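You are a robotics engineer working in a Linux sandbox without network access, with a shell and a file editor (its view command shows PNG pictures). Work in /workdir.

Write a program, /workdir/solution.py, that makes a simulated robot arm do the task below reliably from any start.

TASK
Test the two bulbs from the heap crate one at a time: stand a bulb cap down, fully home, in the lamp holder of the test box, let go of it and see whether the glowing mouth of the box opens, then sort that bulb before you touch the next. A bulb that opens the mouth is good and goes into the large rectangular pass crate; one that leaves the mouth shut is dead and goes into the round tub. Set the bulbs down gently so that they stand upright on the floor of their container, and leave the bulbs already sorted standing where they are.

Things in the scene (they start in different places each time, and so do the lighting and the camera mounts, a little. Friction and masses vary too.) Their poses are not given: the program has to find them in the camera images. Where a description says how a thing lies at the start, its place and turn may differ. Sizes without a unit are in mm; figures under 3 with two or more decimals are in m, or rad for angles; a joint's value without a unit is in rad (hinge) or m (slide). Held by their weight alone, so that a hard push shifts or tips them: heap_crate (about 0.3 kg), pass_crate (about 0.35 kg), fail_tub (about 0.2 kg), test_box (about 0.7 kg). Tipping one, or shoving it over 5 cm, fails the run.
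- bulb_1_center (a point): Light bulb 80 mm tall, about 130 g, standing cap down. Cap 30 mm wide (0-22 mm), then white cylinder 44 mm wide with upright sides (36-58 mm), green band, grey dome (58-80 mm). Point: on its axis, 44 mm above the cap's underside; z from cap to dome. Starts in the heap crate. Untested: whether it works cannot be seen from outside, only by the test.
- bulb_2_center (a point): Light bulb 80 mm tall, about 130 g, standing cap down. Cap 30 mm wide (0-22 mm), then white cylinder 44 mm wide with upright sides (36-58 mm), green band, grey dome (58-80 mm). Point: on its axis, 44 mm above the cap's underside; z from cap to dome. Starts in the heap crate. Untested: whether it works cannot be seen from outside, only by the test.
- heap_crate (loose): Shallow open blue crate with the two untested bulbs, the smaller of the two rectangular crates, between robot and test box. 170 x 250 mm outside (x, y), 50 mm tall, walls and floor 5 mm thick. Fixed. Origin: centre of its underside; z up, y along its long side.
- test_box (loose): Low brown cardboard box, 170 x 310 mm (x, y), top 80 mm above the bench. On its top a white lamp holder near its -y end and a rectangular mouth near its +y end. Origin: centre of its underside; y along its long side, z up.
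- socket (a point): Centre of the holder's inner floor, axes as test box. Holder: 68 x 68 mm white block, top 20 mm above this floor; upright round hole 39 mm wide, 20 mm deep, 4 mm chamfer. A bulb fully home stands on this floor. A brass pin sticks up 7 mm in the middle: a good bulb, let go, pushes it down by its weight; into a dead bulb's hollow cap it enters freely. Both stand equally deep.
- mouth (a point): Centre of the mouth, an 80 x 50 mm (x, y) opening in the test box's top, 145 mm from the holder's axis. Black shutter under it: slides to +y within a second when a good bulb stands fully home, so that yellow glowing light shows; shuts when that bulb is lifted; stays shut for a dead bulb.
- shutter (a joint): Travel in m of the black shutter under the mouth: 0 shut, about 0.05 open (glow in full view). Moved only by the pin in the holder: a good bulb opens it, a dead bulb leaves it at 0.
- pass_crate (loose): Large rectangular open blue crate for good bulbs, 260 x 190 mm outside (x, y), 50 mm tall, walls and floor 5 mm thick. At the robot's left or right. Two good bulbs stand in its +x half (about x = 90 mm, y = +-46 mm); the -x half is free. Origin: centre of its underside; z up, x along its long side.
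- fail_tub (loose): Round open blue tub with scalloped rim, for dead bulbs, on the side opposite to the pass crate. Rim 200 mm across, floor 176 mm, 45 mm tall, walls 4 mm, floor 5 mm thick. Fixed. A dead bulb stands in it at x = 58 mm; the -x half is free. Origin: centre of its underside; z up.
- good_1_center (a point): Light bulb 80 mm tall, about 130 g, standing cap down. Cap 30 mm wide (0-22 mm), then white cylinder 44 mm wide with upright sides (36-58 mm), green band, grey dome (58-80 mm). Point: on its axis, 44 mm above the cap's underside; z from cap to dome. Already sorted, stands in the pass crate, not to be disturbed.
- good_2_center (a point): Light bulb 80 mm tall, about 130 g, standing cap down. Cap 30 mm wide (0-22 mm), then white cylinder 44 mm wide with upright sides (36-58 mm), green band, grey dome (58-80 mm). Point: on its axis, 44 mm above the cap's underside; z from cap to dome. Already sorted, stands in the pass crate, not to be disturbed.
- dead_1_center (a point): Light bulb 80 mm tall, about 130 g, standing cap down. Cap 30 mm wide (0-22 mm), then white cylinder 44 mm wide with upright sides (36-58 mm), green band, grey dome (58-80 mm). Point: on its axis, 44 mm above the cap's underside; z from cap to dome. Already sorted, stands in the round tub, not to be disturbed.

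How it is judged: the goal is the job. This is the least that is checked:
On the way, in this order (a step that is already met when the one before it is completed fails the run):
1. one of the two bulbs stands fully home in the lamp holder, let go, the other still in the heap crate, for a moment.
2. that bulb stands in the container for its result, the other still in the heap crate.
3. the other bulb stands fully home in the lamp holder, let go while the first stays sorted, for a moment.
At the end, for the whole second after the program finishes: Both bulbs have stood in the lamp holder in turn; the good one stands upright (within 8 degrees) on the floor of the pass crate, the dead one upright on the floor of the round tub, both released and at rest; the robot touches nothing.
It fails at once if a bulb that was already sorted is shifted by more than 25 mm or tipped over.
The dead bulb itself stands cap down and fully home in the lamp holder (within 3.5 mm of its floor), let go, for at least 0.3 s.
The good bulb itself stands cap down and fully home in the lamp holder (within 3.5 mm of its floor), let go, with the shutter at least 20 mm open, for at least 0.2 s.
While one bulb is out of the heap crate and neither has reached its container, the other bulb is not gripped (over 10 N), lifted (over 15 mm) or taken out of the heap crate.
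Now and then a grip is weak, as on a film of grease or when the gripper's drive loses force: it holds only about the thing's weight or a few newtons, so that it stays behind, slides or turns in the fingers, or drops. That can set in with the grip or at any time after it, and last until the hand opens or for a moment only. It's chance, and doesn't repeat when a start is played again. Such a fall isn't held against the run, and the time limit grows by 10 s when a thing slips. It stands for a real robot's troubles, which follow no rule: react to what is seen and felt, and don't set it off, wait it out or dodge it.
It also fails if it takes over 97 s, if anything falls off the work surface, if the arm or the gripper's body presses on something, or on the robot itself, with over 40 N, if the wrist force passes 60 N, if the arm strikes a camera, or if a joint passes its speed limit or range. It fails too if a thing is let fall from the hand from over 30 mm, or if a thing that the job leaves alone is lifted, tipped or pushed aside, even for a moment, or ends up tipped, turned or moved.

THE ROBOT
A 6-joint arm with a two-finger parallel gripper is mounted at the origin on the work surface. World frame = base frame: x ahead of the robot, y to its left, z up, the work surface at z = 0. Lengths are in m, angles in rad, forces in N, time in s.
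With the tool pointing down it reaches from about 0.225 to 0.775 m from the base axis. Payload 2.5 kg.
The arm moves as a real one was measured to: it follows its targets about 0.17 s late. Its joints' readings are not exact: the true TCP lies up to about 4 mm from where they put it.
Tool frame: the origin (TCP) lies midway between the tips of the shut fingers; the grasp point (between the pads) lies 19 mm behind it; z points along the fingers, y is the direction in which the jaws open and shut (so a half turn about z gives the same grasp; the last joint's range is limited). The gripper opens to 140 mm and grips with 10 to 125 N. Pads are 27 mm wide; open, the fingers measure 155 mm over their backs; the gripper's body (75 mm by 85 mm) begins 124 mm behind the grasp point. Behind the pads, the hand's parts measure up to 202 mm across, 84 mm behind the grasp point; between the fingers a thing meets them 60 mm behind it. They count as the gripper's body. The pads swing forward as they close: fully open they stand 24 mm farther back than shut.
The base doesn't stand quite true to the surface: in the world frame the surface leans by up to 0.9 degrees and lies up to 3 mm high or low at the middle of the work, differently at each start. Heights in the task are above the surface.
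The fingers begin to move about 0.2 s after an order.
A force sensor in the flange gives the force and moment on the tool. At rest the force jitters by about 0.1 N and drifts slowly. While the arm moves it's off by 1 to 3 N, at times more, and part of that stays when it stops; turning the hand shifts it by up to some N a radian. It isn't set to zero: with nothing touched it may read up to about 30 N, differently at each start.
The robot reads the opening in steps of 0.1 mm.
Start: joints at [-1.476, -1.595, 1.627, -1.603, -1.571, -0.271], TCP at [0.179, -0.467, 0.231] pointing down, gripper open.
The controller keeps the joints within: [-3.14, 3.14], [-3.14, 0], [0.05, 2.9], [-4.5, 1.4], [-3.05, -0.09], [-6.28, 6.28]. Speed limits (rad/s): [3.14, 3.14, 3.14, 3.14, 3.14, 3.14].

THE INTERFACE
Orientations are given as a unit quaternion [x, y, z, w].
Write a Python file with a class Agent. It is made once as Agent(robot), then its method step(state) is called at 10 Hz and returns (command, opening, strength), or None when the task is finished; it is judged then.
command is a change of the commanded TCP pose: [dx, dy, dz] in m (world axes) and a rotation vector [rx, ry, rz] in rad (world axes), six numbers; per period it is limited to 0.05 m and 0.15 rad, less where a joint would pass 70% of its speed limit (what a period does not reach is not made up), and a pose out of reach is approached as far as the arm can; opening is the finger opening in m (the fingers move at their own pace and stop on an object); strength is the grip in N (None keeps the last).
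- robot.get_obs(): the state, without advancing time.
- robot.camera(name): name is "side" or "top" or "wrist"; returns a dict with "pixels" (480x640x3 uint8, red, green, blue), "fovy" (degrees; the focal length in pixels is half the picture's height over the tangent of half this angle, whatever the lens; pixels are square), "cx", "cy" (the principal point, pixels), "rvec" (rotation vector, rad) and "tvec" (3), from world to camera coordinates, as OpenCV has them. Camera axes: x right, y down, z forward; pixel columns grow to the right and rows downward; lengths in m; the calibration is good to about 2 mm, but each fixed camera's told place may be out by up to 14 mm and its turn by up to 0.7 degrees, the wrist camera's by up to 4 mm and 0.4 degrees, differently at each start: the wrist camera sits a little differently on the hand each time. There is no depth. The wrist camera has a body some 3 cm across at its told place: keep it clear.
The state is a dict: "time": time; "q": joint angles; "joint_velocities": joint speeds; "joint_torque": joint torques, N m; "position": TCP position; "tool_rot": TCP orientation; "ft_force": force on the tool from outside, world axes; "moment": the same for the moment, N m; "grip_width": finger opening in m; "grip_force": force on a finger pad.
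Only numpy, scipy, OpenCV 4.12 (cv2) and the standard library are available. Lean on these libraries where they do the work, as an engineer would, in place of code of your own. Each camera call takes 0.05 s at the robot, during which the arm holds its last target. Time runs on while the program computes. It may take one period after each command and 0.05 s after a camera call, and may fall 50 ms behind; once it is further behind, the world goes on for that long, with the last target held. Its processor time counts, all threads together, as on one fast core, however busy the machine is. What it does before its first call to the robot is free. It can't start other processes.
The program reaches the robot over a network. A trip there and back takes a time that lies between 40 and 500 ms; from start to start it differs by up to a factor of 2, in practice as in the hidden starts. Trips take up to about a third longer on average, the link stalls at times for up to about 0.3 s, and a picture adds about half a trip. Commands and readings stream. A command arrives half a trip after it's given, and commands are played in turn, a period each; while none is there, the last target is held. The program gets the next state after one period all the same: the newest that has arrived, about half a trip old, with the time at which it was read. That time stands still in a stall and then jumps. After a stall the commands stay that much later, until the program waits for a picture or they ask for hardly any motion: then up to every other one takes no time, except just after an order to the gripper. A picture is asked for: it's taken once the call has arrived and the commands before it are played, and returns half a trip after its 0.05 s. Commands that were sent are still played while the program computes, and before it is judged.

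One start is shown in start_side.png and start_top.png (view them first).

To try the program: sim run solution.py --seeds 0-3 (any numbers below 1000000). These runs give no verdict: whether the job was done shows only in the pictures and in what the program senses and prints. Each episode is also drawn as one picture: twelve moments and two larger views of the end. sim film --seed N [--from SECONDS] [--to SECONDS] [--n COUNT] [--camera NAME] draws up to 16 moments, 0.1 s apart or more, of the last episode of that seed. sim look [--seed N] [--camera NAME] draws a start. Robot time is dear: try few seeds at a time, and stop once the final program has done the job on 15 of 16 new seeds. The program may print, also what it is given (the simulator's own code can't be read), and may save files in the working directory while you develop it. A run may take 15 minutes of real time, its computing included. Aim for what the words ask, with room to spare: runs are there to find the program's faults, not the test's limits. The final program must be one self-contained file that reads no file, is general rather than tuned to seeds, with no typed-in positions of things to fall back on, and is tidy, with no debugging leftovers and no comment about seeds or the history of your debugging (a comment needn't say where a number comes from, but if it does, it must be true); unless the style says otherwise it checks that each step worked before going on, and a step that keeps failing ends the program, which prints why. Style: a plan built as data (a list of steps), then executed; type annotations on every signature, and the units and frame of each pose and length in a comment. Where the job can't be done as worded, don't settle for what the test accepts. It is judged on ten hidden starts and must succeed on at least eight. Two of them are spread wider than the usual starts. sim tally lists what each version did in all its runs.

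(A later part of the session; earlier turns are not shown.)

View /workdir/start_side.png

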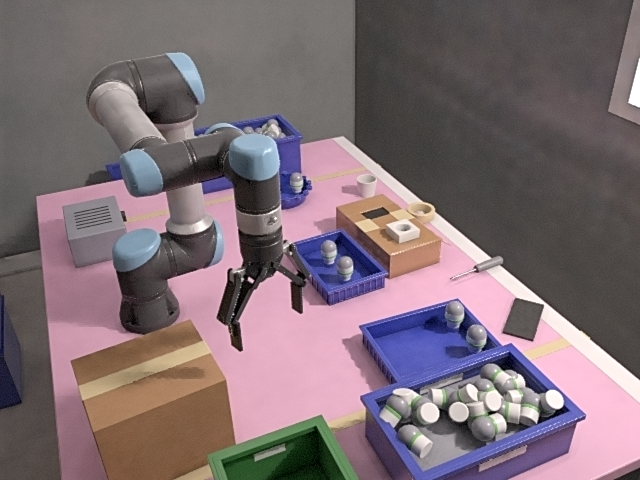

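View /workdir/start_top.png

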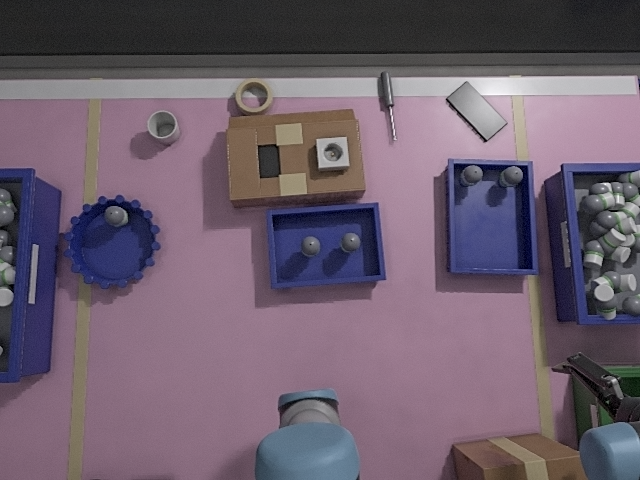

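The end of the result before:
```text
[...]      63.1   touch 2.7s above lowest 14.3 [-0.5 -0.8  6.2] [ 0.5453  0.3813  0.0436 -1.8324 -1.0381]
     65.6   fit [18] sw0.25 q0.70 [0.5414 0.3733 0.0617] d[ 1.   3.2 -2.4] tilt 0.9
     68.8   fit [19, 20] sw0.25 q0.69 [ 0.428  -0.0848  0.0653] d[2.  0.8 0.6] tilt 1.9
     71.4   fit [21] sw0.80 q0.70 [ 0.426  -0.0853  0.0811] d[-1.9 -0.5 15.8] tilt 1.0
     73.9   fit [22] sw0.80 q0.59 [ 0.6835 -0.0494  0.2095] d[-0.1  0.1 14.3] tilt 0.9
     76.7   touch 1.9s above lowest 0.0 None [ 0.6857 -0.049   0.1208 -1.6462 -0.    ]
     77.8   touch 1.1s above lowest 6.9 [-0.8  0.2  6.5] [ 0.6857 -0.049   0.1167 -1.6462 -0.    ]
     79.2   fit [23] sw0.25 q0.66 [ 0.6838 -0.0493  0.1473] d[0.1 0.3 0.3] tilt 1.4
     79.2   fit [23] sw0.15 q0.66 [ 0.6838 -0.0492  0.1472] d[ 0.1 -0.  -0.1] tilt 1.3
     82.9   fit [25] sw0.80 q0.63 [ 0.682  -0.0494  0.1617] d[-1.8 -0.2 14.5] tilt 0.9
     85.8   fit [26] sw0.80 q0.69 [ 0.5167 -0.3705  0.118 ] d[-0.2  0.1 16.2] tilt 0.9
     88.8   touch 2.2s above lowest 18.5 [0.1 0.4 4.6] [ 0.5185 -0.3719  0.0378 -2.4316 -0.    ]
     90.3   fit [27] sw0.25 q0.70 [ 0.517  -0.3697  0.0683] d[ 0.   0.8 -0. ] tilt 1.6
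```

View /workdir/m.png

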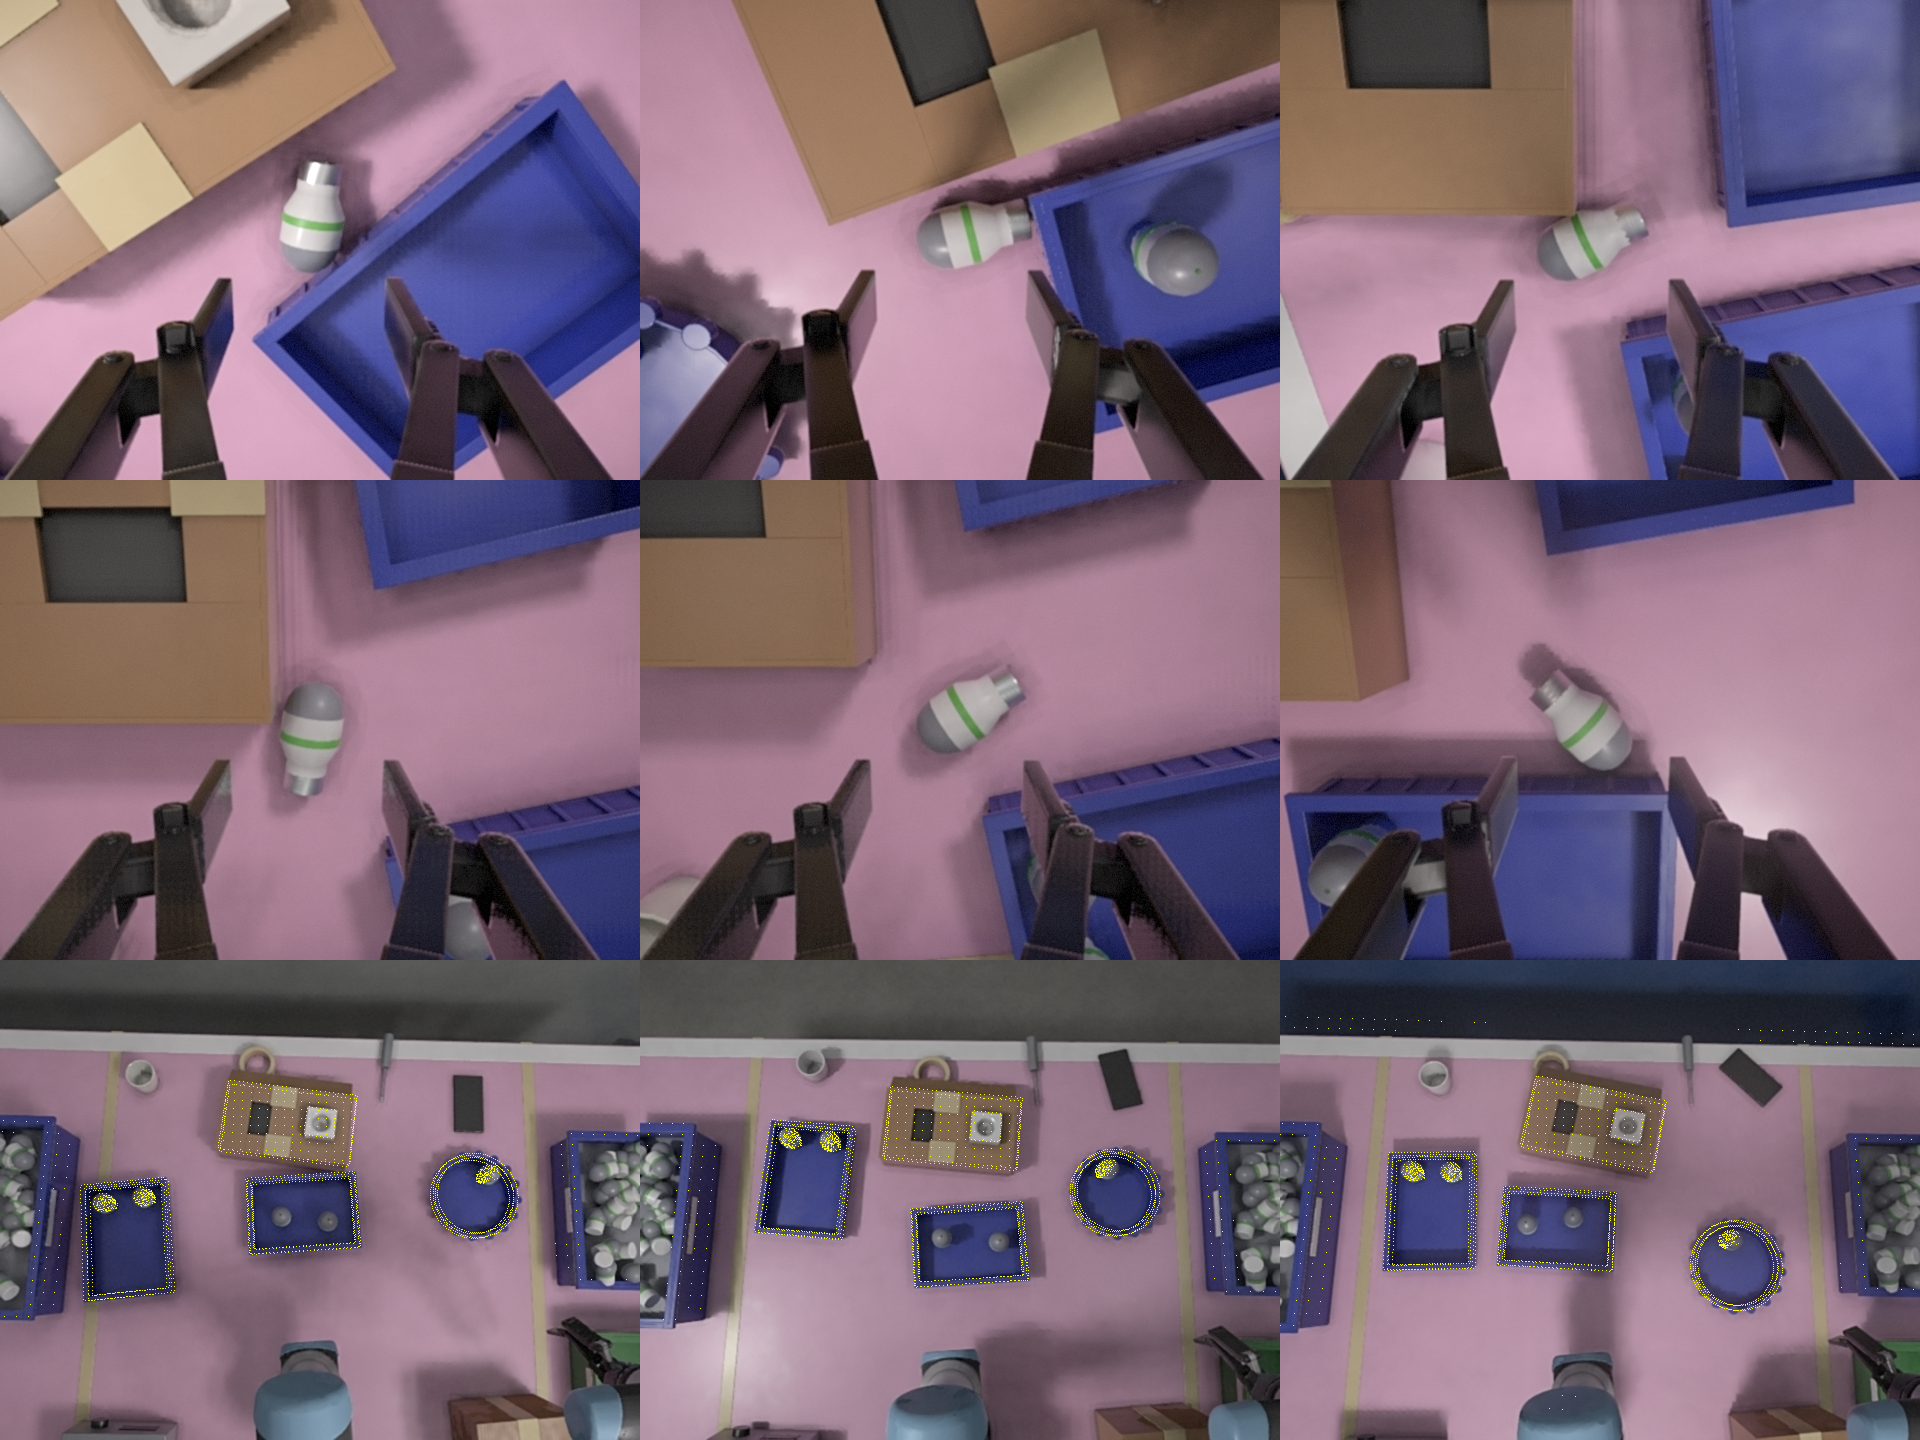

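```bash
cd /workdir; python3 - <<'E'
from ed import *
rep('''rim.outline(30)[0] - drop * UP
                  for rim in (*containers, *insides, box) for drop in (0.0, 0.025)]''','''rim.outline(count)[0] - drop * UP for rim in (*containers, *insides, box)
                  for drop, count in ((0.0, 70), (0.018, 30), (0.036, 30))]''')
rep("""[::6, ::6] > 0.5
""","""[::6, ::6] > 0.5
    on_bins &= cells[::6, ::6, 0] < box.centre[0] + BOX_SIZE[0] / 2  # not the floor beyond the bench
""")
rep('''    tub = match_shape(view, view.blue, Rim(TUB_HEIGHT * UP, 0.0, TUB_SIZE, True), [0.0],
                      aside & opposite, "tub")
''','''    scallops = Rim(TUB_HEIGHT * UP, 0.0, SCALLOPS_SIZE, True)
    tub = replace(match_shape(view, view.blue, scallops, [0.0], aside & opposite, "tub"), size=TUB_SIZE)
''')
rep("TUB_SIZE = (0.204, 0.204)  # through the scallops\n","TUB_SIZE = (0.204, 0.204)\nSCALLOPS_SIZE = (0.216, 0.216)  # the tub over its scallops\n")
between("    def open_spot(","    def obstacles(",'''    def open_spots(self, near: Array) -> Array:
        """Spots (m, world) of bare bench in easy reach, roomiest and closest to near (m, world) first."""
        cells = map_points(self.bench)
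        bare = sample(self.picture.pink, self.picture.project(cells - self.top_error))
        room = MAP_CELL * cv2.distanceTransform(np.uint8(blur(bare, 1.5) > 0.5), cv2.DIST_L2, 5)
        cells, room = cells[::6, ::6], room[::6, ::6]
        merit = np.minimum(room, 0.11) - 0.05 * np.linalg.norm(cells - near, axis=-1)
        radius = np.hypot(cells[..., 0], cells[..., 1])
        handy = (radius > 0.3) & (radius < 0.5) & (cells[..., 0] > 0.2) & (room > 0.07)
        return cells[handy][np.argsort(-merit[handy])]

''')
between("        spot = self.scene.open_spot(","        yield from self.lower_to(bulb, spot",'''        obstacles = self.scene.obstacles(self.others(bulb))
        for spot in self.scene.open_spots(now.centre)[:25]:
            laid = BulbPose(spot + BULB_RADIUS * UP, unit(spot * [1, 1, 0]))
            if any(clearance(each.hand, each.opening, obstacles) > 0.012 for each in fallen_grasps(laid, 0.0)):
                break
        else:
            raise StepFailed("there is no open spot to lay the bulb on")
        turn = np.arctan2(spot[1], spot[0]) - np.arctan2(now.axis[1], now.axis[0])
        to_tcp = Rotation.from_rotvec(turn * UP).apply(arm.hand[:3] - np.r_[now.centre[:2], now.bottom])
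        yield from arm.travel(np.r_[spot + to_tcp + 0.009 * UP, usable_yaw(arm.hand[3] + turn), arm.hand[4]],
                              self.carry_height)
''')
rep("(CAP_END + 0.008, 0.0, 2 * CAP_RADIUS, 0.004)","(CAP_END + 0.008, 0.0, 2 * CAP_RADIUS, 0.005)")
rep("by_feel = 0.04\n","by_feel = CRATE_HEIGHT - (0.022 if stands else 0.0)\n")
rep('''        if self.held_width and self.state["grip_width"] < self.held_width - WIDTH_TOLERANCE:
''','''        if self.held_width and self.state["grip_width"] < EMPTY_WIDTH:
''')
rep("MAX_LEAN =","EMPTY_WIDTH = 0.022  # m, an opening too small for any part of a bulb\nMAX_LEAN =")
rep('''        if seen.score < MIN_HELD_SCORE:
''','''        if seen.score < MIN_HELD_SCORE:
            if self.arm.state["grip_force"] < 0.2:  # nor is it felt
                self.arm.held_width = None
''')
between("        self.opening = 0.0\n","    def open_to(",'''        self.opening, at_order = 0.0, self.state
        while self.state["time"] - at_order["time"] < 2.0:
            before = self.state
            yield from self.wait(PERIOD)
            if (self.state["time"] > before["time"] and before["grip_width"] < at_order["grip_width"] - 0.002
                    and abs(self.state["grip_width"] - before["grip_width"]) < 0.0003):
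                break
        force, opening = self.state["grip_force"], self.state["grip_width"]
        if force < GRIP_STRENGTH / 2 or abs(opening - width) > WIDTH_TOLERANCE:
            raise StepFailed(f"no firm grip ({force:.1f} N at an opening of {opening:.3f} m)")
        self.held_width = width

''')
rep('''                raise StepFailed("the fingers met something on their way down")''','''                tips = arm.hand[:3] + arm.rotation.apply(np.outer([-1, 1], [0, stance.opening / 2 + 0.004, 0]))
                self.scene.bumps.append(tips[cdist(tips, obstacles).min(axis=1).argmin()])
                raise StepFailed("the fingers met something on their way down")''')
rep('''        room = clearance(stance.hand, stance.opening, self.scene.obstacles(self.others(bulb)))
''','''        obstacles = self.scene.obstacles(self.others(bulb))
        room = clearance(stance.hand, stance.opening, obstacles)
''')
rep("    top_error: Array","    bumps: list[Array] = field(default_factory=list)  # where a fingertip has met something\n    top_error: Array")
rep("        return np.concatenate(points)","        return np.vstack(points + self.bumps)")
save()
E
sed -n '/^# -* motion/,$p' solution.py; awk 'length>110' solution.py | wc -l; wc -l solution.py
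```

```bash
cd /workdir; cat solution.py dbg.py inj.py > devi.py; sim run devi.py --seeds 3,8,12,13 > o.txt; grep -v -e 'sw0.09' -e 'rim' -e touch -e sw0.80 o.txt
```

```text
# ------------------------------------------------------------------ motion

class Arm:
    """Motions of arm and gripper, each a generator of commands."""

    def __init__(self, robot: Any, state: State) -> None:
        self.robot = robot
        self.state = state
        self.rotation = Rotation.from_quat(state["tool_rot"])  # commanded, tool to world
        ahead = self.rotation.apply([1.0, 0.0, 0.0])
        self.hand = np.r_[state["position"], np.arctan2(ahead[1], ahead[0]), 0.0]  # commanded
        self.opening: float = state["grip_width"]  # m, commanded
        self.held_width: float | None = None  # m, while a bulb is gripped

    def command(self, hand: Array) -> Motion:
        """Order a hand pose for one period, watching for a lost bulb."""
        rotation = tool_rotation(hand)
        change = np.r_[hand[:3] - self.hand[:3], (rotation * self.rotation.inv()).as_rotvec()]
        self.hand, self.rotation = hand, rotation
        yield change
        if self.held_width and self.state["grip_width"] < EMPTY_WIDTH:
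            self.held_width = None
            raise StepFailed("the bulb slipped out of the fingers")

    def wait(self, duration: float) -> Motion:
        """Hold still for a duration (s)."""
        for _ in range(round(duration / PERIOD)):
            yield from self.command(self.hand)

    def move(self, goal: Array, speed: float = TOP_SPEED) -> Motion:
        """Go straight and smoothly to a hand pose, at no more than speed (m/s)."""
        start, way = self.hand, goal - self.hand
        travel = np.linalg.norm(way[:3])
        swing = WRIST_BACK * np.hypot(way[4], way[3] * np.sin(max(abs(start[4]), abs(goal[4]))))
        length = max(travel + swing, WRIST_BACK * np.hypot(*way[3:]), 0.75 * travel + 0.22 * abs(way[3]))
        if length < 1e-6:
            return
        speed = min(speed, np.sqrt(length * TOP_ACCELERATION))
        cruise, ramp = np.ceil(np.array([length / speed, speed / TOP_ACCELERATION]) / PERIOD).astype(int)
        for share in np.cumsum(np.convolve(np.ones(cruise) / cruise, np.ones(ramp) / ramp)):
            yield from self.command(start + way * share)

    def shift(self, offset: Array, speed: float = TOP_SPEED) -> Motion:
        """Move by an offset (m, world)."""
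        yield from self.move(self.hand + np.r_[offset, 0.0, 0.0], speed)

    def rise_to(self, height: float) -> Motion:
        """Bring the TCP straight up to at least a height (m, world)."""
        yield from self.shift(max(height - self.hand[2], 0.0) * UP)

    def travel(self, goal: Array, height: float) -> Motion:
        """Go up, across with the TCP at no less than a height (m, world), and down to a hand pose."""
        yield from self.rise_to(height)
        yield from self.move(np.r_[goal[:2], max(goal[2], height), goal[3:]])
        if abs(goal[4]) > UPRIGHT:  # the joints' speed limits may have cut a leaning move short
            yield from self.settle()
        yield from self.move(goal, 0.25)

    def settle(self) -> Motion:
        """Wait for the arm to arrive; if it stops short, order the rest of the way once more."""
        goal = self.hand
        for _ in range(2):
            moving_at = self.state["time"]
            while self.state["time"] - moving_at < 0.9:
                turned = Rotation.from_quat(self.state["tool_rot"])
                if (np.linalg.norm(self.state["position"] - goal[:3]) < 0.001
                        and (turned * self.rotation.inv()).magnitude() < 0.01):
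                    return
                yield from self.wait(PERIOD)
                if np.abs(self.state["joint_velocities"]).max() > 0.02:
                    moving_at = self.state["time"]
            missing = (self.rotation * turned.inv()).as_rotvec()
            periods = int(np.linalg.norm(missing) / 0.05) + 1
            for _ in range(periods):
                yield np.r_[np.zeros(3), missing / periods]
            self.hand = np.r_[self.state["position"], goal[3:]]
            yield from self.move(goal, 0.1)
        raise StepFailed("the arm does not reach its target")

    def touch_down(self, lowest: float, lead: float) -> Motion:
        """Lower the TCP until it meets something or is at lowest (m, world).

        The order is never more than lead (m) ahead of the arm, which bounds the force
        however late the readings come. Returns the force met (N, world axes) or None.
        """
        yield from self.settle()
        yield from self.wait(PERIOD)
        tare = self.state["ft_force"]
        deadline = self.state["time"] + 8.0
        while self.state["position"][2] > lowest + 0.0012 and self.state["time"] < deadline:
            height = max(lowest, self.state["position"][2] - lead, self.hand[2] - 0.4 * lead)
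            yield from self.command(np.r_[self.hand[:2], min(height, self.hand[2]), self.hand[3:]])
            force = self.state["ft_force"] - tare
            if force[2] > TOUCH_FORCE:
                yield from self.command(np.r_[self.hand[:2], self.state["position"][2], self.hand[3:]])
                return force
        return None

    def grip(self, width: float) -> Motion:
        """Close on something of a width (m) and check that it is held firmly."""
        self.opening, at_order = 0.0, self.state
        while self.state["time"] - at_order["time"] < 2.0:
            before = self.state
            yield from self.wait(PERIOD)
            if (self.state["time"] > before["time"] and before["grip_width"] < at_order["grip_width"] - 0.002
                    and abs(self.state["grip_width"] - before["grip_width"]) < 0.0003):
                break
        force, opening = self.state["grip_force"], self.state["grip_width"]
        if force < GRIP_STRENGTH / 2 or abs(opening - width) > WIDTH_TOLERANCE:
            raise StepFailed(f"no firm grip ({force:.1f} N at an opening of {opening:.3f} m)")
        self.held_width = width

    def open_to(self, opening: float) -> Motion:
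        """Set the fingers to an opening (m) and wait for them."""
        self.held_width, self.opening = None, opening
        ordered_at = self.state["time"]
        while abs(self.state["grip_width"] - opening) > 0.003:
            if self.state["time"] - ordered_at > 2.5:
                raise StepFailed("the fingers do not move as ordered")
            yield from self.wait(PERIOD)

    def look(self, camera: str = "wrist") -> Motion:
        """Come to rest and return a View."""
        yield from self.settle()
        return View(self.robot.camera(camera))


# ----------------------------------------------------------------- the job

@dataclass(eq=False)
class Bulb:
    """What is known of one bulb."""
    pose: BulbPose = BulbPose(np.full(3, np.nan), UP)  # world; unknown until the survey
    measured: bool = False  # the pose is fresh from the wrist camera
    disturbed: bool = False  # it may have fallen or rolled since
    carried: bool = False  # it has been taken away from that pose
    held: BulbPose | None = None  # tool frame, while it is in the hand
    good: bool | None = None


@dataclass
class Scene:
    """The things on the bench (m, world)."""
    picture: View  # by the top camera, before anything was touched
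    heap: Rim
    pass_crate: Rim
    tub: Rim
    holder: Rim
    bystanders: list[BulbPose]  # the bulbs that were already sorted
    stock_bins: Array  # points on the tall blue bins
    bumps: list[Array] = field(default_factory=list)  # where a fingertip has met something
    top_error: Array = field(default_factory=lambda: np.zeros(3))  # to add to what the top camera sees

    def shift(self, offset: Array) -> None:
        """Correct what only the top camera has seen by an offset (m, world)."""
        self.top_error = self.top_error + offset
        self.heap, self.pass_crate, self.tub, *self.bystanders = (
            replace(thing, centre=thing.centre + offset)
            for thing in (self.heap, self.pass_crate, self.tub, *self.bystanders))

    @property
    def bench(self) -> float:
        """Height (m, world) of the bench under the heap crate."""
        return self.heap.centre[2] - CRATE_HEIGHT

    @property
    def box(self) -> Rim:
        """The test box's top."""
        return Rim(self.holder.centre + BOX_OFFSET * heading(self.holder.yaw + np.pi / 2)
                   + (BOX_HEIGHT - HOLDER_HEIGHT) * UP, self.holder.yaw, BOX_SIZE)

    def remeasure_crates(self, views: Sequence[View], near: Array) -> None:
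        """Refine, by wrist pictures, the pose of any crate close to a point (m, world)."""
        def refined(crate: Rim) -> Rim:
            if crate.margin(near) < -0.06:
                return crate
            fitted, quality = fit_rim(views, crate, (0.012, 0.012, 0.004, 0.05))
            return fitted if quality > MIN_RIM_SCORE else crate

        self.heap, self.pass_crate = refined(self.heap), refined(self.pass_crate)

    def newcomers(self, view: View) -> list[Array]:
        """Places (m, world) where the top camera sees something newly grey, plainest first."""
        changed = np.linalg.norm(view.lab - self.picture.lab, axis=-1) > 8
        cells = map_points(self.bench + 0.04)
        cells[self.box.margin(cells) > 0] += BOX_HEIGHT * UP
        news = blur(sample(np.maximum(view.grey, view.green) * changed,
                           view.project(cells - self.top_error)), 3.0)
        peaks = (news == cv2.dilate(news, np.ones((15, 15), np.uint8))) & (news > 0.2)
        return list(cells[peaks][np.argsort(-news[peaks])])

    def open_spots(self, near: Array) -> Array:
        """Spots (m, world) of bare bench in easy reach, roomiest and closest to near (m, world) first."""
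        cells = map_points(self.bench)
        bare = sample(self.picture.pink, self.picture.project(cells - self.top_error))
        room = MAP_CELL * cv2.distanceTransform(np.uint8(blur(bare, 1.5) > 0.5), cv2.DIST_L2, 5)
        cells, room = cells[::6, ::6], room[::6, ::6]
        merit = np.minimum(room, 0.11) - 0.05 * np.linalg.norm(cells - near, axis=-1)
        radius = np.hypot(cells[..., 0], cells[..., 1])
        handy = (radius > 0.3) & (radius < 0.5) & (cells[..., 0] > 0.2) & (room > 0.07)
        return cells[handy][np.argsort(-merit[handy])]

    def obstacles(self, bulbs: Sequence[BulbPose]) -> Array:
        """Points (m, world) on the furniture and on the given bulbs."""
        box = self.box
        containers = [self.heap, self.pass_crate, self.tub]
        insides = [replace(rim, size=tuple(np.array(rim.size) - 2 * RIM_WIDTH)) for rim in containers]
        points = [rim.centre + rim.outline(count)[0] - drop * UP for rim in (*containers, *insides, box)
                  for drop, count in ((0.0, 70), (0.018, 30), (0.036, 30))]
        points += [box.grid(0.02, 0.0), self.holder.centre + self.holder.outline(8)[0], self.stock_bins]
        ball = BULB_RADIUS * unit(scatter([1, 1, 1], 50))
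        points += [bulb.at(place) + scale * ball
                   for bulb in bulbs for place, scale in ((0.0, 1.0), (-0.02, 1.0), (-0.045, 0.75))]
        return np.vstack(points + self.bumps)


def survey_scene(view: View) -> Scene:
    """Find the furniture and the sorted bulbs in the top camera's picture."""
    cells = map_points(0.0)
    yaws = np.radians(np.arange(-42, 43, 6))

    def find(cue: Array, size: tuple[float, float], height: float, allowed: Array, name: str) -> Rim:
        rough = match_shape(view, cue, Rim(height * UP, 0.0, size), yaws, allowed, name)
        return fit_rim([view], rough, (0.008, 0.008, 0.0, 0.07))[0]

    box = find(view.brown, BOX_SIZE, BOX_HEIGHT, cells[..., 0] > np.abs(cells[..., 1]), "test box")
    holder = match_shape(view, 1 - view.brown, Rim(HOLDER_HEIGHT * UP, 0.0, HOLDER_SIZE), [box.yaw],
                         (box.margin(cells) > 0.04)
                         & ((cells - box.centre) @ heading(box.yaw + np.pi / 2) < 0), "lamp holder")
    between = np.abs(cells @ unit(np.cross(UP, box.centre))) < 0.17
    heap = find(view.blue, HEAP_SIZE, CRATE_HEIGHT, between, "heap crate")
    aside = heap.margin(cells) < -0.08
    pass_crate = find(view.blue, PASS_SIZE, CRATE_HEIGHT, aside, "pass crate")
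    opposite = cells[..., 1] * pass_crate.centre[1] < 0
    scallops = Rim(TUB_HEIGHT * UP, 0.0, SCALLOPS_SIZE, True)
    tub = replace(match_shape(view, view.blue, scallops, [0.0], aside & opposite, "tub"), size=TUB_SIZE)

    other_blue = np.uint8((view.blue > 0.8) & (view.hsv[0] > 222))  # not the arm's sky-blue caps
    for rim in (heap, pass_crate, tub):
        cv2.fillConvexPoly(other_blue, np.int32(view.project(rim.centre + 1.25 * rim.outline(12)[0])), 0)
    on_bins = view.plan_view(other_blue, STOCK_BIN_HEIGHT)[::6, ::6] > 0.5
    on_bins &= cells[::6, ::6, 0] < box.centre[0] + BOX_SIZE[0] / 2  # not the floor beyond the bench
    return Scene(view, heap, pass_crate, tub, holder,
                 spot_bulbs(view, pass_crate, 2) + spot_bulbs(view, tub, 1),
                 map_points(STOCK_BIN_HEIGHT)[::6, ::6][on_bins])


class Job:
    """The actions that the plan is made of. Each raises StepFailed if its check fails."""

    scene: Scene  # from the survey on

    def __init__(self, arm: Arm) -> None:
        self.arm = arm
        self.parked = arm.hand  # hand pose that leaves the top camera's view free
        self.parked_opening = arm.opening  # m
        self.bulbs = [Bulb(), Bulb()]

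    @property
    def carry_height(self) -> float:
        """TCP height (m, world) at which a held bulb clears everything on its way."""
        return self.scene.holder.centre[2] + 0.07

    @property
    def holder_yaw(self) -> float:
        """Hand yaw (rad) at which the wrist camera sees the mouth between the fingers."""
        return self.scene.holder.yaw - np.pi / 2

    @property
    def socket(self) -> Array:
        """Centre of the holder's inner floor (m, world)."""
        return self.scene.holder.centre - HOLDER_DEPTH * UP

    def others(self, bulb: Bulb) -> list[BulbPose]:
        """Poses of all bulbs but this one."""
        return self.scene.bystanders + [each.pose for each in self.bulbs if each is not bulb]

    def container(self, bulb: Bulb) -> Rim:
        """Where a tested bulb belongs."""
        return self.scene.pass_crate if bulb.good else self.scene.tub

    def is_home(self, bulb: Bulb) -> bool:
        """Whether the bulb has been seen to stand on the holder's floor."""
        error = bulb.pose.centre - BulbPose.standing(self.socket).centre
        return bool(bulb.measured and bulb.pose.tilt < UPRIGHT
                    and np.hypot(*error[:2]) < 0.01 and abs(error[2]) < 0.008)

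    def is_sorted(self, bulb: Bulb) -> bool:
        """Whether the bulb has been seen to stand on the floor of its container."""
        foot = bulb.pose.at(CAP_END)
        return bool(bulb.measured and bulb.pose.tilt < UPRIGHT and foot[2] < self.scene.bench + 0.025
                    and self.container(bulb).margin(foot) > CAP_RADIUS)

    def stereo(self, point: Array, yaw: float) -> Motion:
< truncated lines 295-344 >
...lf.holder_yaw), self.scene.obstacles(others), 0.018)
        yaw = self.holder_yaw if stance is None or bulb.carried else stance.hand[3]
        views = yield from self.stereo(place, yaw)
        pose = find_bulb(views, place, not bulb.disturbed, others)
        if pose is None:
            return False
        if bulb.carried or pose.tilt > UPRIGHT:
            self.scene.remeasure_crates(views, pose.centre)
        bulb.pose, bulb.measured, bulb.disturbed, bulb.carried = pose, True, False, False
        return True

    def is_worth_a_look(self, bulb: Bulb, place: Array) -> bool:
        """Whether a place (m, world) is in reach, near the work and not another bulb's."""
        scene = self.scene
        return bool(0.2 < np.hypot(*place[:2]) < 0.8
                    and max(rim.margin(place) for rim in (scene.heap, scene.pass_crate, scene.tub, scene.box)) > -0.2
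                    and all(np.hypot(*(place - other.centre)[:2]) > 0.035 for other in self.others(bulb)))

    def locate(self, bulb: Bulb) -> Motion:
        """Measure the bulb where it was last known to be, or else where the top camera finds it."""
        if bulb.measured or (not bulb.carried and (yield from self.inspect(bulb, bulb.pose.centre))):
            return
        bulb.disturbed = True
        yield from self.arm.travel(self.parked, self.carry_height)
        yield from self.arm.open_to(self.parked_opening)
        view = yield from self.arm.look("top")
        for place in [*self.scene.newcomers(view), bulb.pose.centre]:
            if self.is_worth_a_look(bulb, place) and (yield from self.inspect(bulb, place)):
                return
        raise StepFailed("the bulb is nowhere to be seen within reach")

    def in_hand(self, bulb: Bulb) -> BulbPose:
        """World pose of the held bulb."""
        tool = self.arm.rotation
        return BulbPose(self.arm.hand[:3] + tool.apply(bulb.held.centre), tool.apply(bulb.held.axis))

    def note_hold(self, bulb: Bulb, pose: BulbPose) -> None:
        """Record that the bulb, now at a world pose, moves with the hand."""
        to_tool = self.arm.rotation.inv()
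        bulb.held = BulbPose(to_tool.apply(pose.centre - self.arm.hand[:3]), to_tool.apply(pose.axis))

    def check_hold(self, bulb: Bulb) -> Motion:
        """See how the bulb sits in the fingers; returns how far (m) it has sunk since the last look."""
        view = yield from self.arm.look()
        expected = self.in_hand(bulb)
        seen = fit_bulb([view], expected, (0.005, 0.005, 0.005), 0.09)
        sunk = replace(expected, centre=expected.centre - 0.015 * UP)
        for across, swing in ((0.006, 0.09), (0.015, 0.8)):  # m and rad: slid, or slid and turned
            slipped = fit_bulb([view], sunk, (across, across, 0.027), swing)
            if slipped.score > seen.score + 0.03 + 0.1 * swing:
                seen = slipped
        if seen.score < MIN_HELD_SCORE:
            if self.arm.state["grip_force"] < 0.2:  # nor is it felt
                self.arm.held_width = None
            raise StepFailed("the bulb is not seen between the fingers")
        has_turned = angle_between(seen.pose.axis, expected.axis) > 0.12
        self.note_hold(bulb, seen.pose if has_turned else replace(seen.pose, axis=expected.axis))
        return float(expected.centre[2] - seen.pose.centre[2])

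    def grasp_for(self, bulb: Bulb, grasps: Callable[[BulbPose, float], list[Stance]]) -> Stance | None:
        """The best free one of a kind of grasps of a measured bulb."""
        obstacles = self.scene.obstacles(self.others(bulb))
        return best_stance(grasps(bulb.pose, self.arm.hand[3]), obstacles, 0.012)

    def take(self, bulb: Bulb, stance: Stance | None) -> Motion:
        """Grip the bulb, lift it a little and see that it comes along."""
        if stance is None:
            raise StepFailed("there is no room for the fingers around the bulb")
        arm, stands = self.arm, bulb.pose.tilt < UPRIGHT
        obstacles = self.scene.obstacles(self.others(bulb))
        room = clearance(stance.hand, stance.opening, obstacles)
        by_feel = 0.0 if stands else 0.008  # m, the last part of the way down
        if (room < 0.005 or stance.opening - stance.width < 0.011) and not self.is_home(bulb):
            by_feel = CRATE_HEIGHT - (0.022 if stands else 0.0)
        arm.opening, bulb.measured = stance.opening, False
        yield from arm.travel(stance.hand + np.r_[by_feel * UP, 0.0, 0.0], arm.hand[2])
        if by_feel and (yield from arm.touch_down(stance.hand[2], 0.005)) is not None:
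            if arm.hand[2] > stance.hand[2] + 0.008:
                tips = arm.hand[:3] + arm.rotation.apply(np.outer([-1, 1], [0, stance.opening / 2 + 0.004, 0]))
                self.scene.bumps.append(tips[cdist(tips, obstacles).min(axis=1).argmin()])
                raise StepFailed("the fingers met something on their way down")
            yield from arm.shift(0.005 * UP)
        yield from arm.settle()
        yield from arm.grip(stance.width)
        self.note_hold(bulb, replace(bulb.pose, axis=UP) if stands else bulb.pose)
        lift = 0.015 if stands else 0.022  # m
        yield from arm.shift(lift * UP, 0.06)
        if (yield from self.check_hold(bulb)) > lift - 0.009:
            yield from self.lower_to(bulb, bulb.pose.bottom + 0.002, 0.003)
            raise StepFailed("the bulb slid in the fingers")
        bulb.carried = True

    def lay_down(self, bulb: Bulb) -> Motion:
        """Lay the held bulb on the open bench, its dome away from the robot."""
        arm, now = self.arm, self.in_hand(bulb)
        obstacles = self.scene.obstacles(self.others(bulb))
        for spot in self.scene.open_spots(now.centre)[:25]:
            laid = BulbPose(spot + BULB_RADIUS * UP, unit(spot * [1, 1, 0]))
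            if any(clearance(each.hand, each.opening, obstacles) > 0.012 for each in fallen_grasps(laid, 0.0)):
                break
        else:
            raise StepFailed("there is no open spot to lay the bulb on")
        turn = np.arctan2(spot[1], spot[0]) - np.arctan2(now.axis[1], now.axis[0])
        to_tcp = Rotation.from_rotvec(turn * UP).apply(arm.hand[:3] - np.r_[now.centre[:2], now.bottom])
        yield from arm.travel(np.r_[spot + to_tcp + 0.009 * UP, usable_yaw(arm.hand[3] + turn), arm.hand[4]],
                              self.carry_height)
        yield from self.lower_to(bulb, spot[2] - 0.012, 0.003)
        bulb.pose, bulb.held, bulb.carried, bulb.disturbed = self.in_hand(bulb), None, False, True
        yield from arm.open_to(max(WIDE_OPENING, arm.held_width + 0.02))

    def pick(self, bulb: Bulb) -> Motion:
        """Take the bulb so that it can be stood up; one that lies cramped is moved into the open first."""
        stands = bulb.pose.tilt < UPRIGHT
        stance = self.grasp_for(bulb, upright_grasps if stands else fallen_grasps)
        if stance is None and not stands:
            yield from self.take(bulb, self.grasp_for(bulb, rescue_grasps))
            yield from self.lay_down(bulb)
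            yield from self.locate(bulb)
            stance = self.grasp_for(bulb, fallen_grasps)
        yield from self.take(bulb, stance)

    def carry_over(self, bulb: Bulb, foot: Array, yaw: float, hover: float) -> Motion:
        """Bring the bulb upright to hover (m) above foot (m, world), best at hand yaw (rad)."""
        arm, obstacles = self.arm, self.scene.obstacles(self.others(bulb))

        def plan_hand(near_yaw: float, lift: float) -> Array:
            stance = best_stance(placements(bulb.held, foot, near_yaw), obstacles, 0.02)
            if stance is None:
                raise StepFailed("there is no room for the hand where the bulb is to stand")
            return stance.hand + np.r_[lift * UP, 0.0, 0.0]

        sag = max(0.0, arm.hand[2] - self.in_hand(bulb).bottom - 0.03)  # m, beyond the usual hold
        yield from arm.travel(plan_hand(yaw, hover + 0.04), self.carry_height + sag)
        yield from self.check_hold(bulb)
        yield from arm.travel(plan_hand(arm.hand[3], hover), arm.hand[2])

    def lower_to(self, bulb: Bulb, height: float, lead: float) -> Motion:
        """Arm.touch_down, at most until the held bulb's lowest point is at a height (m, world)."""
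        drop = self.in_hand(bulb).bottom - height
        return (yield from self.arm.touch_down(self.arm.hand[2] - drop, lead))

    def let_go(self, bulb: Bulb) -> Motion:
        """Open the hand, draw it up off the bulb and see how the bulb stands."""
        arm = self.arm
        bulb.pose, bulb.held, bulb.carried = replace(self.in_hand(bulb), axis=UP), None, False
        yield from arm.open_to(WIDE_OPENING)
        height = bulb.pose.centre[2] + LOOK_HEIGHT
        yield from arm.travel(np.r_[bulb.pose.centre[:2], height, arm.hand[3], 0.0], height)
        seen = find_bulb([(yield from arm.look())], bulb.pose.centre, True, self.others(bulb))
        if seen is None:
            raise StepFailed("the bulb is not where it was let go")
        bulb.pose, bulb.measured = seen, True

    def stand_in_holder(self, bulb: Bulb) -> Motion:
        """Lower the cap into the hole until it meets the floor, and let go."""
        floor = self.socket[2]
        yield from self.carry_over(bulb, self.socket, self.holder_yaw, HOLDER_DEPTH + 0.003)
        for _ in range(3):
            force = yield from self.lower_to(bulb, floor + 0.004, 0.005)
            if force is None:
                yield from self.lower_to(bulb, floor - 0.007, 0.002)
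                break
            yield from self.check_hold(bulb)
            if self.in_hand(bulb).at(CAP_END)[2] < floor + 0.008:
                break
            yield from self.arm.shift(0.003 * unit(force * [1, 1, 0]) + 0.002 * UP)  # off the chamfer
        else:
            raise StepFailed("the cap does not enter the holder")
        yield from self.let_go(bulb)
        if not self.is_home(bulb):
            raise StepFailed("the bulb is not fully home")

    def read_mouth(self, bulb: Bulb) -> Motion:
        """Give the shutter its time and take the verdict from the mouth."""
        yield from self.arm.move(np.r_[self.arm.hand[:3], self.holder_yaw, 0.0])
        yield from self.arm.wait(0.3)
        bulb.good = mouth_glows((yield from self.arm.look()), self.scene.holder)
        print("The mouth glows: a good bulb." if bulb.good else "The mouth stays shut: a dead bulb.")

    def stand_in(self, bulb: Bulb, container: Rim) -> Motion:
        """Lower the bulb onto the freest spot of a container's floor, and let go."""
        spots = container.grid(0.005, 0.04)
        from_bulbs = cdist(spots[:, :2], [other.centre[:2] for other in self.others(bulb)]).min(axis=1)
        room = np.minimum(container.margin(spots), 0.8 * from_bulbs) + 0.05 * from_bulbs
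        foot = np.r_[spots[room.argmax(), :2], self.scene.bench + FLOOR_THICKNESS]
        yield from self.carry_over(bulb, foot, self.arm.hand[3], 0.012)
        yield from self.lower_to(bulb, foot[2] - 0.015, 0.0022)
        yield from self.let_go(bulb)

    def sort(self, bulb: Bulb) -> Motion:
        """Stand the bulb in the container for its result."""
        yield from self.stand_in(bulb, self.container(bulb))
        if not self.is_sorted(bulb):
            raise StepFailed("the bulb does not stand upright in its container")

    def withdraw(self) -> Motion:
        """End with the hand clear of everything."""
        yield from self.arm.rise_to(self.carry_height)
        yield from self.arm.settle()

    def recover(self, bulb: Bulb) -> Motion:
        """After a failure, empty the hand without dropping the bulb, and distrust its pose."""
        arm = self.arm
        if bulb.carried and arm.held_width:
            can_stand = -bulb.held.axis[2] > np.cos(MAX_LEAN)
            yield from self.stand_in(bulb, self.scene.heap) if can_stand else self.lay_down(bulb)
        bulb.held, bulb.measured, bulb.disturbed = None, False, True
        if arm.opening == 0.0:
            yield from arm.open_to(arm.state["grip_width"] + 0.012)


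@dataclass(frozen=True)
class Step:
    """One entry of the plan."""
    name: str
    action: Callable[[], Motion]
    needless: Callable[[], bool] | None = None  # true if its aim is met already
    recovery: Callable[[], Motion] | None = None  # run after a failure
    rewind: int = 0  # how many steps to go back after a failure


def build_plan(job: Job) -> list[Step]:
    """The whole job as a list of steps."""
    plan = [Step("survey the bench", job.survey),
            Step("measure the holder", job.measure_holder),
            Step("measure the heap", job.measure_heap)]
    for name, bulb in zip(("the first bulb", "the second bulb"), job.bulbs):
        locate, pick, recover = (partial(act, bulb) for act in (job.locate, job.pick, job.recover))
        is_home, is_sorted = partial(job.is_home, bulb), partial(job.is_sorted, bulb)
        plan += [
            Step(f"find {name} to test it", locate),
            Step(f"pick up {name} to test it", pick, is_home, recover, 1),
            Step(f"stand {name} in the holder", partial(job.stand_in_holder, bulb), is_home, recover, 2),
            Step(f"read the mouth for {name}", partial(job.read_mouth, bulb)),
            Step(f"find {name} to sort it", locate),
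            Step(f"pick up {name} to sort it", pick, is_sorted, recover, 1),
            Step(f"sort {name}", partial(job.sort, bulb), is_sorted, recover, 2)]
    return plan + [Step("withdraw", job.withdraw)]


def execute(plan: Sequence[Step]) -> Motion:
    """Run the steps in turn; retry after a failure, and stop if a step keeps failing."""
    failures = [0] * len(plan)
    index, recovery = 0, None
    while index < len(plan):
        step = plan[index]
        try:
            if recovery is not None:
                yield from recovery()
                recovery = None
            if step.needless is None or not step.needless():
                yield from step.action()
            index += 1
        except StepFailed as reason:
            failures[index] += 1
            if failures[index] == MAX_FAILURES:
                print(f"Giving up: could not {step.name} in {MAX_FAILURES} tries: {reason}.")
                return
            print(f"Could not {step.name}: {reason}. Trying again.")
            index, recovery = index - step.rewind, recovery or step.recovery
    print("Both bulbs are tested and stand in their containers.")


class Agent:
    """Plays the plan, one command per period."""

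    def __init__(self, robot: Any) -> None:
        self.arm = Arm(robot, robot.get_obs())
        self.commands = execute(build_plan(Job(self.arm)))

    def step(self, state: State) -> tuple[Array, float, float] | None:
        """Returns the pose change (m, rad; world axes), the opening (m) and the strength (N)."""
        self.arm.state = state
        command = next(self.commands, None)
        return None if command is None else (command, self.arm.opening, GRIP_STRENGTH)
4
1164 solution.py
```

```text
seed 3: ran (58.76 s, 7.99 s of it while the program computed)
  peaks (forces smoothed over 0.04 s; joint_speed as a share of its limit): {'wrist_N': 16.14, 'joint_speed': 0.42}
  printed:
    id 44099
    inject {'n': 0, 'grips': 0, 'was': False, 'left': 0, 'k': np.int64(3), 'at': np.int64(17)}
      6.9   fit [3, 4] sw0.25 q0.81 [ 0.4712 -0.1282  0.0621] d[ 5.3 -0.4 -7.8] tilt 2.6
     18.1   fit [7] sw0.25 q0.71 [ 0.6945 -0.0512  0.147 ] d[ 0.6  0.6 -2. ] tilt 1.6
    The mouth glows: a good bulb.
     29.4   fit [11] sw0.25 q0.79 [ 0.3759 -0.4102  0.0615] d[0.6 0.6 0. ] tilt 3.1
     32.8   fit [12, 13] sw0.25 q0.79 [ 0.4773 -0.0315  0.0624] d[-2.   0.7  0.3] tilt 2.3
     36.9 INJECT [ 0.5424 -0.0372  0.1819 -1.6579 -0.    ]
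     37.8 !! ('the bulb slipped out of the fingers',) [ 0.6852 -0.0499  0.1819]
    Could not stand the second bulb in the holder: the bulb slipped out of the fingers. Trying again.
     44.6   fit [16, 17] sw0.15 q1.01 [ 0.5722 -0.1205  0.0212] d[-0. -0.  0.] tilt 91.9
     44.6 !! ('there is no room for the fingers around the bulb',) [ 0.5821 -0.1031  0.1369]
    Could not pick up the second bulb to test it: there is no room for the fingers around the bulb. Trying again.
     48.2   fit [18, 19] sw0.15 q0.99 [ 0.5727 -0.1199  0.0193] d[ 0.1  0.  -0.2] tilt 93.2
     48.2 !! ('there is no room for the fingers around the bulb',) [ 0.5723 -0.1196  0.1369]
    Could not pick up the second bulb to test it: there is no room for the fingers around the bulb. Trying again.
     52.0   fit [20, 21] sw0.15 q0.99 [ 0.5728 -0.12    0.0196] d[ 0.1  0.1 -0.4] tilt 93.1
     52.0 !! ('there is no room for the fingers around the bulb',) [ 0.5728 -0.1191  0.1369]
    Could not pick up the second bulb to test it: there is no room for the fingers around the bulb. Trying again.
     55.7   fit [22, 23] sw0.15 q1.00 [ 0.5728 -0.1201  0.0198] d[ 0.  -0.2  0.3] tilt 93.1
     55.7 !! ('there is no room for the fingers around the bulb',) [ 0.5729 -0.1192  0.1369]
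    Giving up: could not pick up the second bulb to test it in 4 tries: there is no room for the fingers around the bulb.
seed 8: ran (94.91 s, 5.88 s of it while the program computed)
  peaks (forces smoothed over 0.04 s; joint_speed as a share of its limit): {'wrist_N': 33.92, 'joint_speed': 0.61}
  printed:
    id 1501
    inject {'n': 0, 'grips': 0, 'was': False, 'left': 0, 'k': np.int64(4), 'at': np.int64(13)}
      6.9   fit [3, 4] sw0.25 q0.83 [ 0.4635 -0.017   0.0657] d[ 2.   1.2 -2.7] tilt 2.8
     17.9   fit [7] sw0.25 q0.75 [0.6855 0.0063 0.1456] d[-0.   0.5 -1.7] tilt 0.6
    The mouth stays shut: a dead bulb.
     28.6   fit [11] sw0.25 q0.82 [ 0.5115 -0.3483  0.0686] d[ 0.  -0.3  2. ] tilt 1.7
     31.9   fit [12, 13] sw0.25 q0.81 [0.4701 0.0924 0.0645] d[-1.5  1.4 -1.2] tilt 3.2
     43.0   fit [16] sw0.25 q0.75 [0.6856 0.0062 0.1452] d[ 0.   0.4 -0.8] tilt 0.8
    The mouth glows: a good bulb.
     46.9 INJECT [ 0.6473  0.0617  0.1804 -1.6736 -0.    ]
     47.8 !! ('the bulb slipped out of the fingers',) [0.5462 0.2117 0.1806]
    Could not sort the second bulb: the bulb slipped out of the fingers. Trying again.
     55.8   fit [20, 21] sw0.15 q1.04 [0.5907 0.1849 0.0241] d[ 0.1 -0.   0.3] tilt 88.7
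     75.5   fit [23, 24] sw0.15 q0.93 [0.29   0.2432 0.0239] d[-0.1 -0.   0.1] tilt 91.2
     92.5   fit [27] sw0.25 q0.89 [0.3888 0.4563 0.0657] d[ 8.2  6.7 -1.1] tilt 0.6
    Both bulbs are tested and stand in their containers.
seed 12: stopped at 97.01 s: out of time (97.01 s, 5.69 s of it while the program computed)
  peaks (forces smoothed over 0.04 s; joint_speed as a share of its limit): {'wrist_N': 18.42, 'joint_speed': 0.69}
  printed:
    id 42050
    inject {'n': 0, 'grips': 0, 'was': False, 'left': 0, 'k': np.int64(4), 'at': np.int64(19)}
      6.9   fit [3, 4] sw0.25 q0.87 [0.5102 0.0696 0.0676] d[-1.5  0.7 -7.5] tilt 1.4
     18.0   fit [7] sw0.25 q0.79 [ 0.6965 -0.1342  0.151 ] d[ 0.8  1.  -3.8] tilt 1.8
    The mouth glows: a good bulb.
     29.8   fit [11] sw0.25 q0.92 [0.4081 0.4346 0.0626] d[ 0.1  1.4 -3.1] tilt 1.3
     32.8   fit [12, 13] sw0.25 q0.84 [0.5168 0.1616 0.0682] d[2.6 0.  0.6] tilt 1.8
     43.8   fit [16] sw0.25 q0.81 [ 0.6961 -0.1339  0.1526] d[ 0.3  1.3 -3.4] tilt 1.9
    The mouth stays shut: a dead bulb.
     48.6 INJECT [ 0.4561 -0.1914  0.1871 -0.9975 -0.    ]
     49.4 !! ('the bulb slipped out of the fingers',) [ 0.3794 -0.2102  0.1825]
    Could not sort the second bulb: the bulb slipped out of the fingers. Trying again.
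     55.0   fit [20, 21] sw0.15 q1.30 [ 0.3573 -0.2698  0.0322] d[ 0.   0.2 -0.6] tilt 90.6
     78.5   fit [23, 24] sw0.15 q0.97 [ 0.2199 -0.3594  0.0241] d[ 0.   0.1 -0.2] tilt 89.6
seed 13: ran (73.63 s, 4.22 s of it while the program computed)
  peaks (forces smoothed over 0.04 s; joint_speed as a share of its limit): {'wrist_N': 14.0, 'joint_speed': 0.63}
  printed:
    id 22179
    inject {'n': 0, 'grips': 0, 'was': False, 'left': 0, 'k': np.int64(4), 'at': np.int64(14)}
      7.0   fit [3, 4] sw0.25 q0.74 [ 0.4515 -0.0562  0.0658] d[ 3.8 -3.8 -2.7] tilt 1.3
     18.3   fit [7] sw0.25 q0.71 [ 0.692  -0.044   0.1466] d[ 0.3  0.3 -1.1] tilt 0.9
    The mouth glows: a good bulb.
     28.7   fit [11] sw0.25 q0.67 [0.4022 0.3282 0.0667] d[-0.6  1.6 -5.1] tilt 1.5
     31.7   fit [12, 13] sw0.25 q0.77 [0.4626 0.0513 0.0671] d[-0.9 -0.6  1.3] tilt 1.9
     43.0   fit [16] sw0.25 q0.70 [ 0.6924 -0.0438  0.1468] d[ 0.7  0.5 -0.9] tilt 1.0
    The mouth stays shut: a dead bulb.
     47.1 INJECT [ 0.6506 -0.1179  0.1804 -1.7877 -0.    ]
     47.9 !! ('the bulb slipped out of the fingers',) [ 0.5789 -0.2472  0.1805]
    Could not sort the second bulb: the bulb slipped out of the fingers. Trying again.
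     53.9   fit [20, 21] sw0.15 q0.95 [ 0.5408 -0.2201  0.023 ] d[-0.1 -0.   0. ] tilt 89.6
     71.3   fit [24] sw0.25 q0.73 [ 0.4918 -0.3996  0.0674] d[ 1.2 -2.5  2.2] tilt 2.4
    Both bulbs are tested and stand in their containers.
seed 3 drawn, picture: /workdir/pics/film_28_3.png
seed 8 drawn, picture: /workdir/pics/film_28_8.png
seed 12 drawn, picture: /workdir/pics/film_28_12.png
seed 13 drawn, picture: /workdir/pics/film_28_13.png
4 run
```

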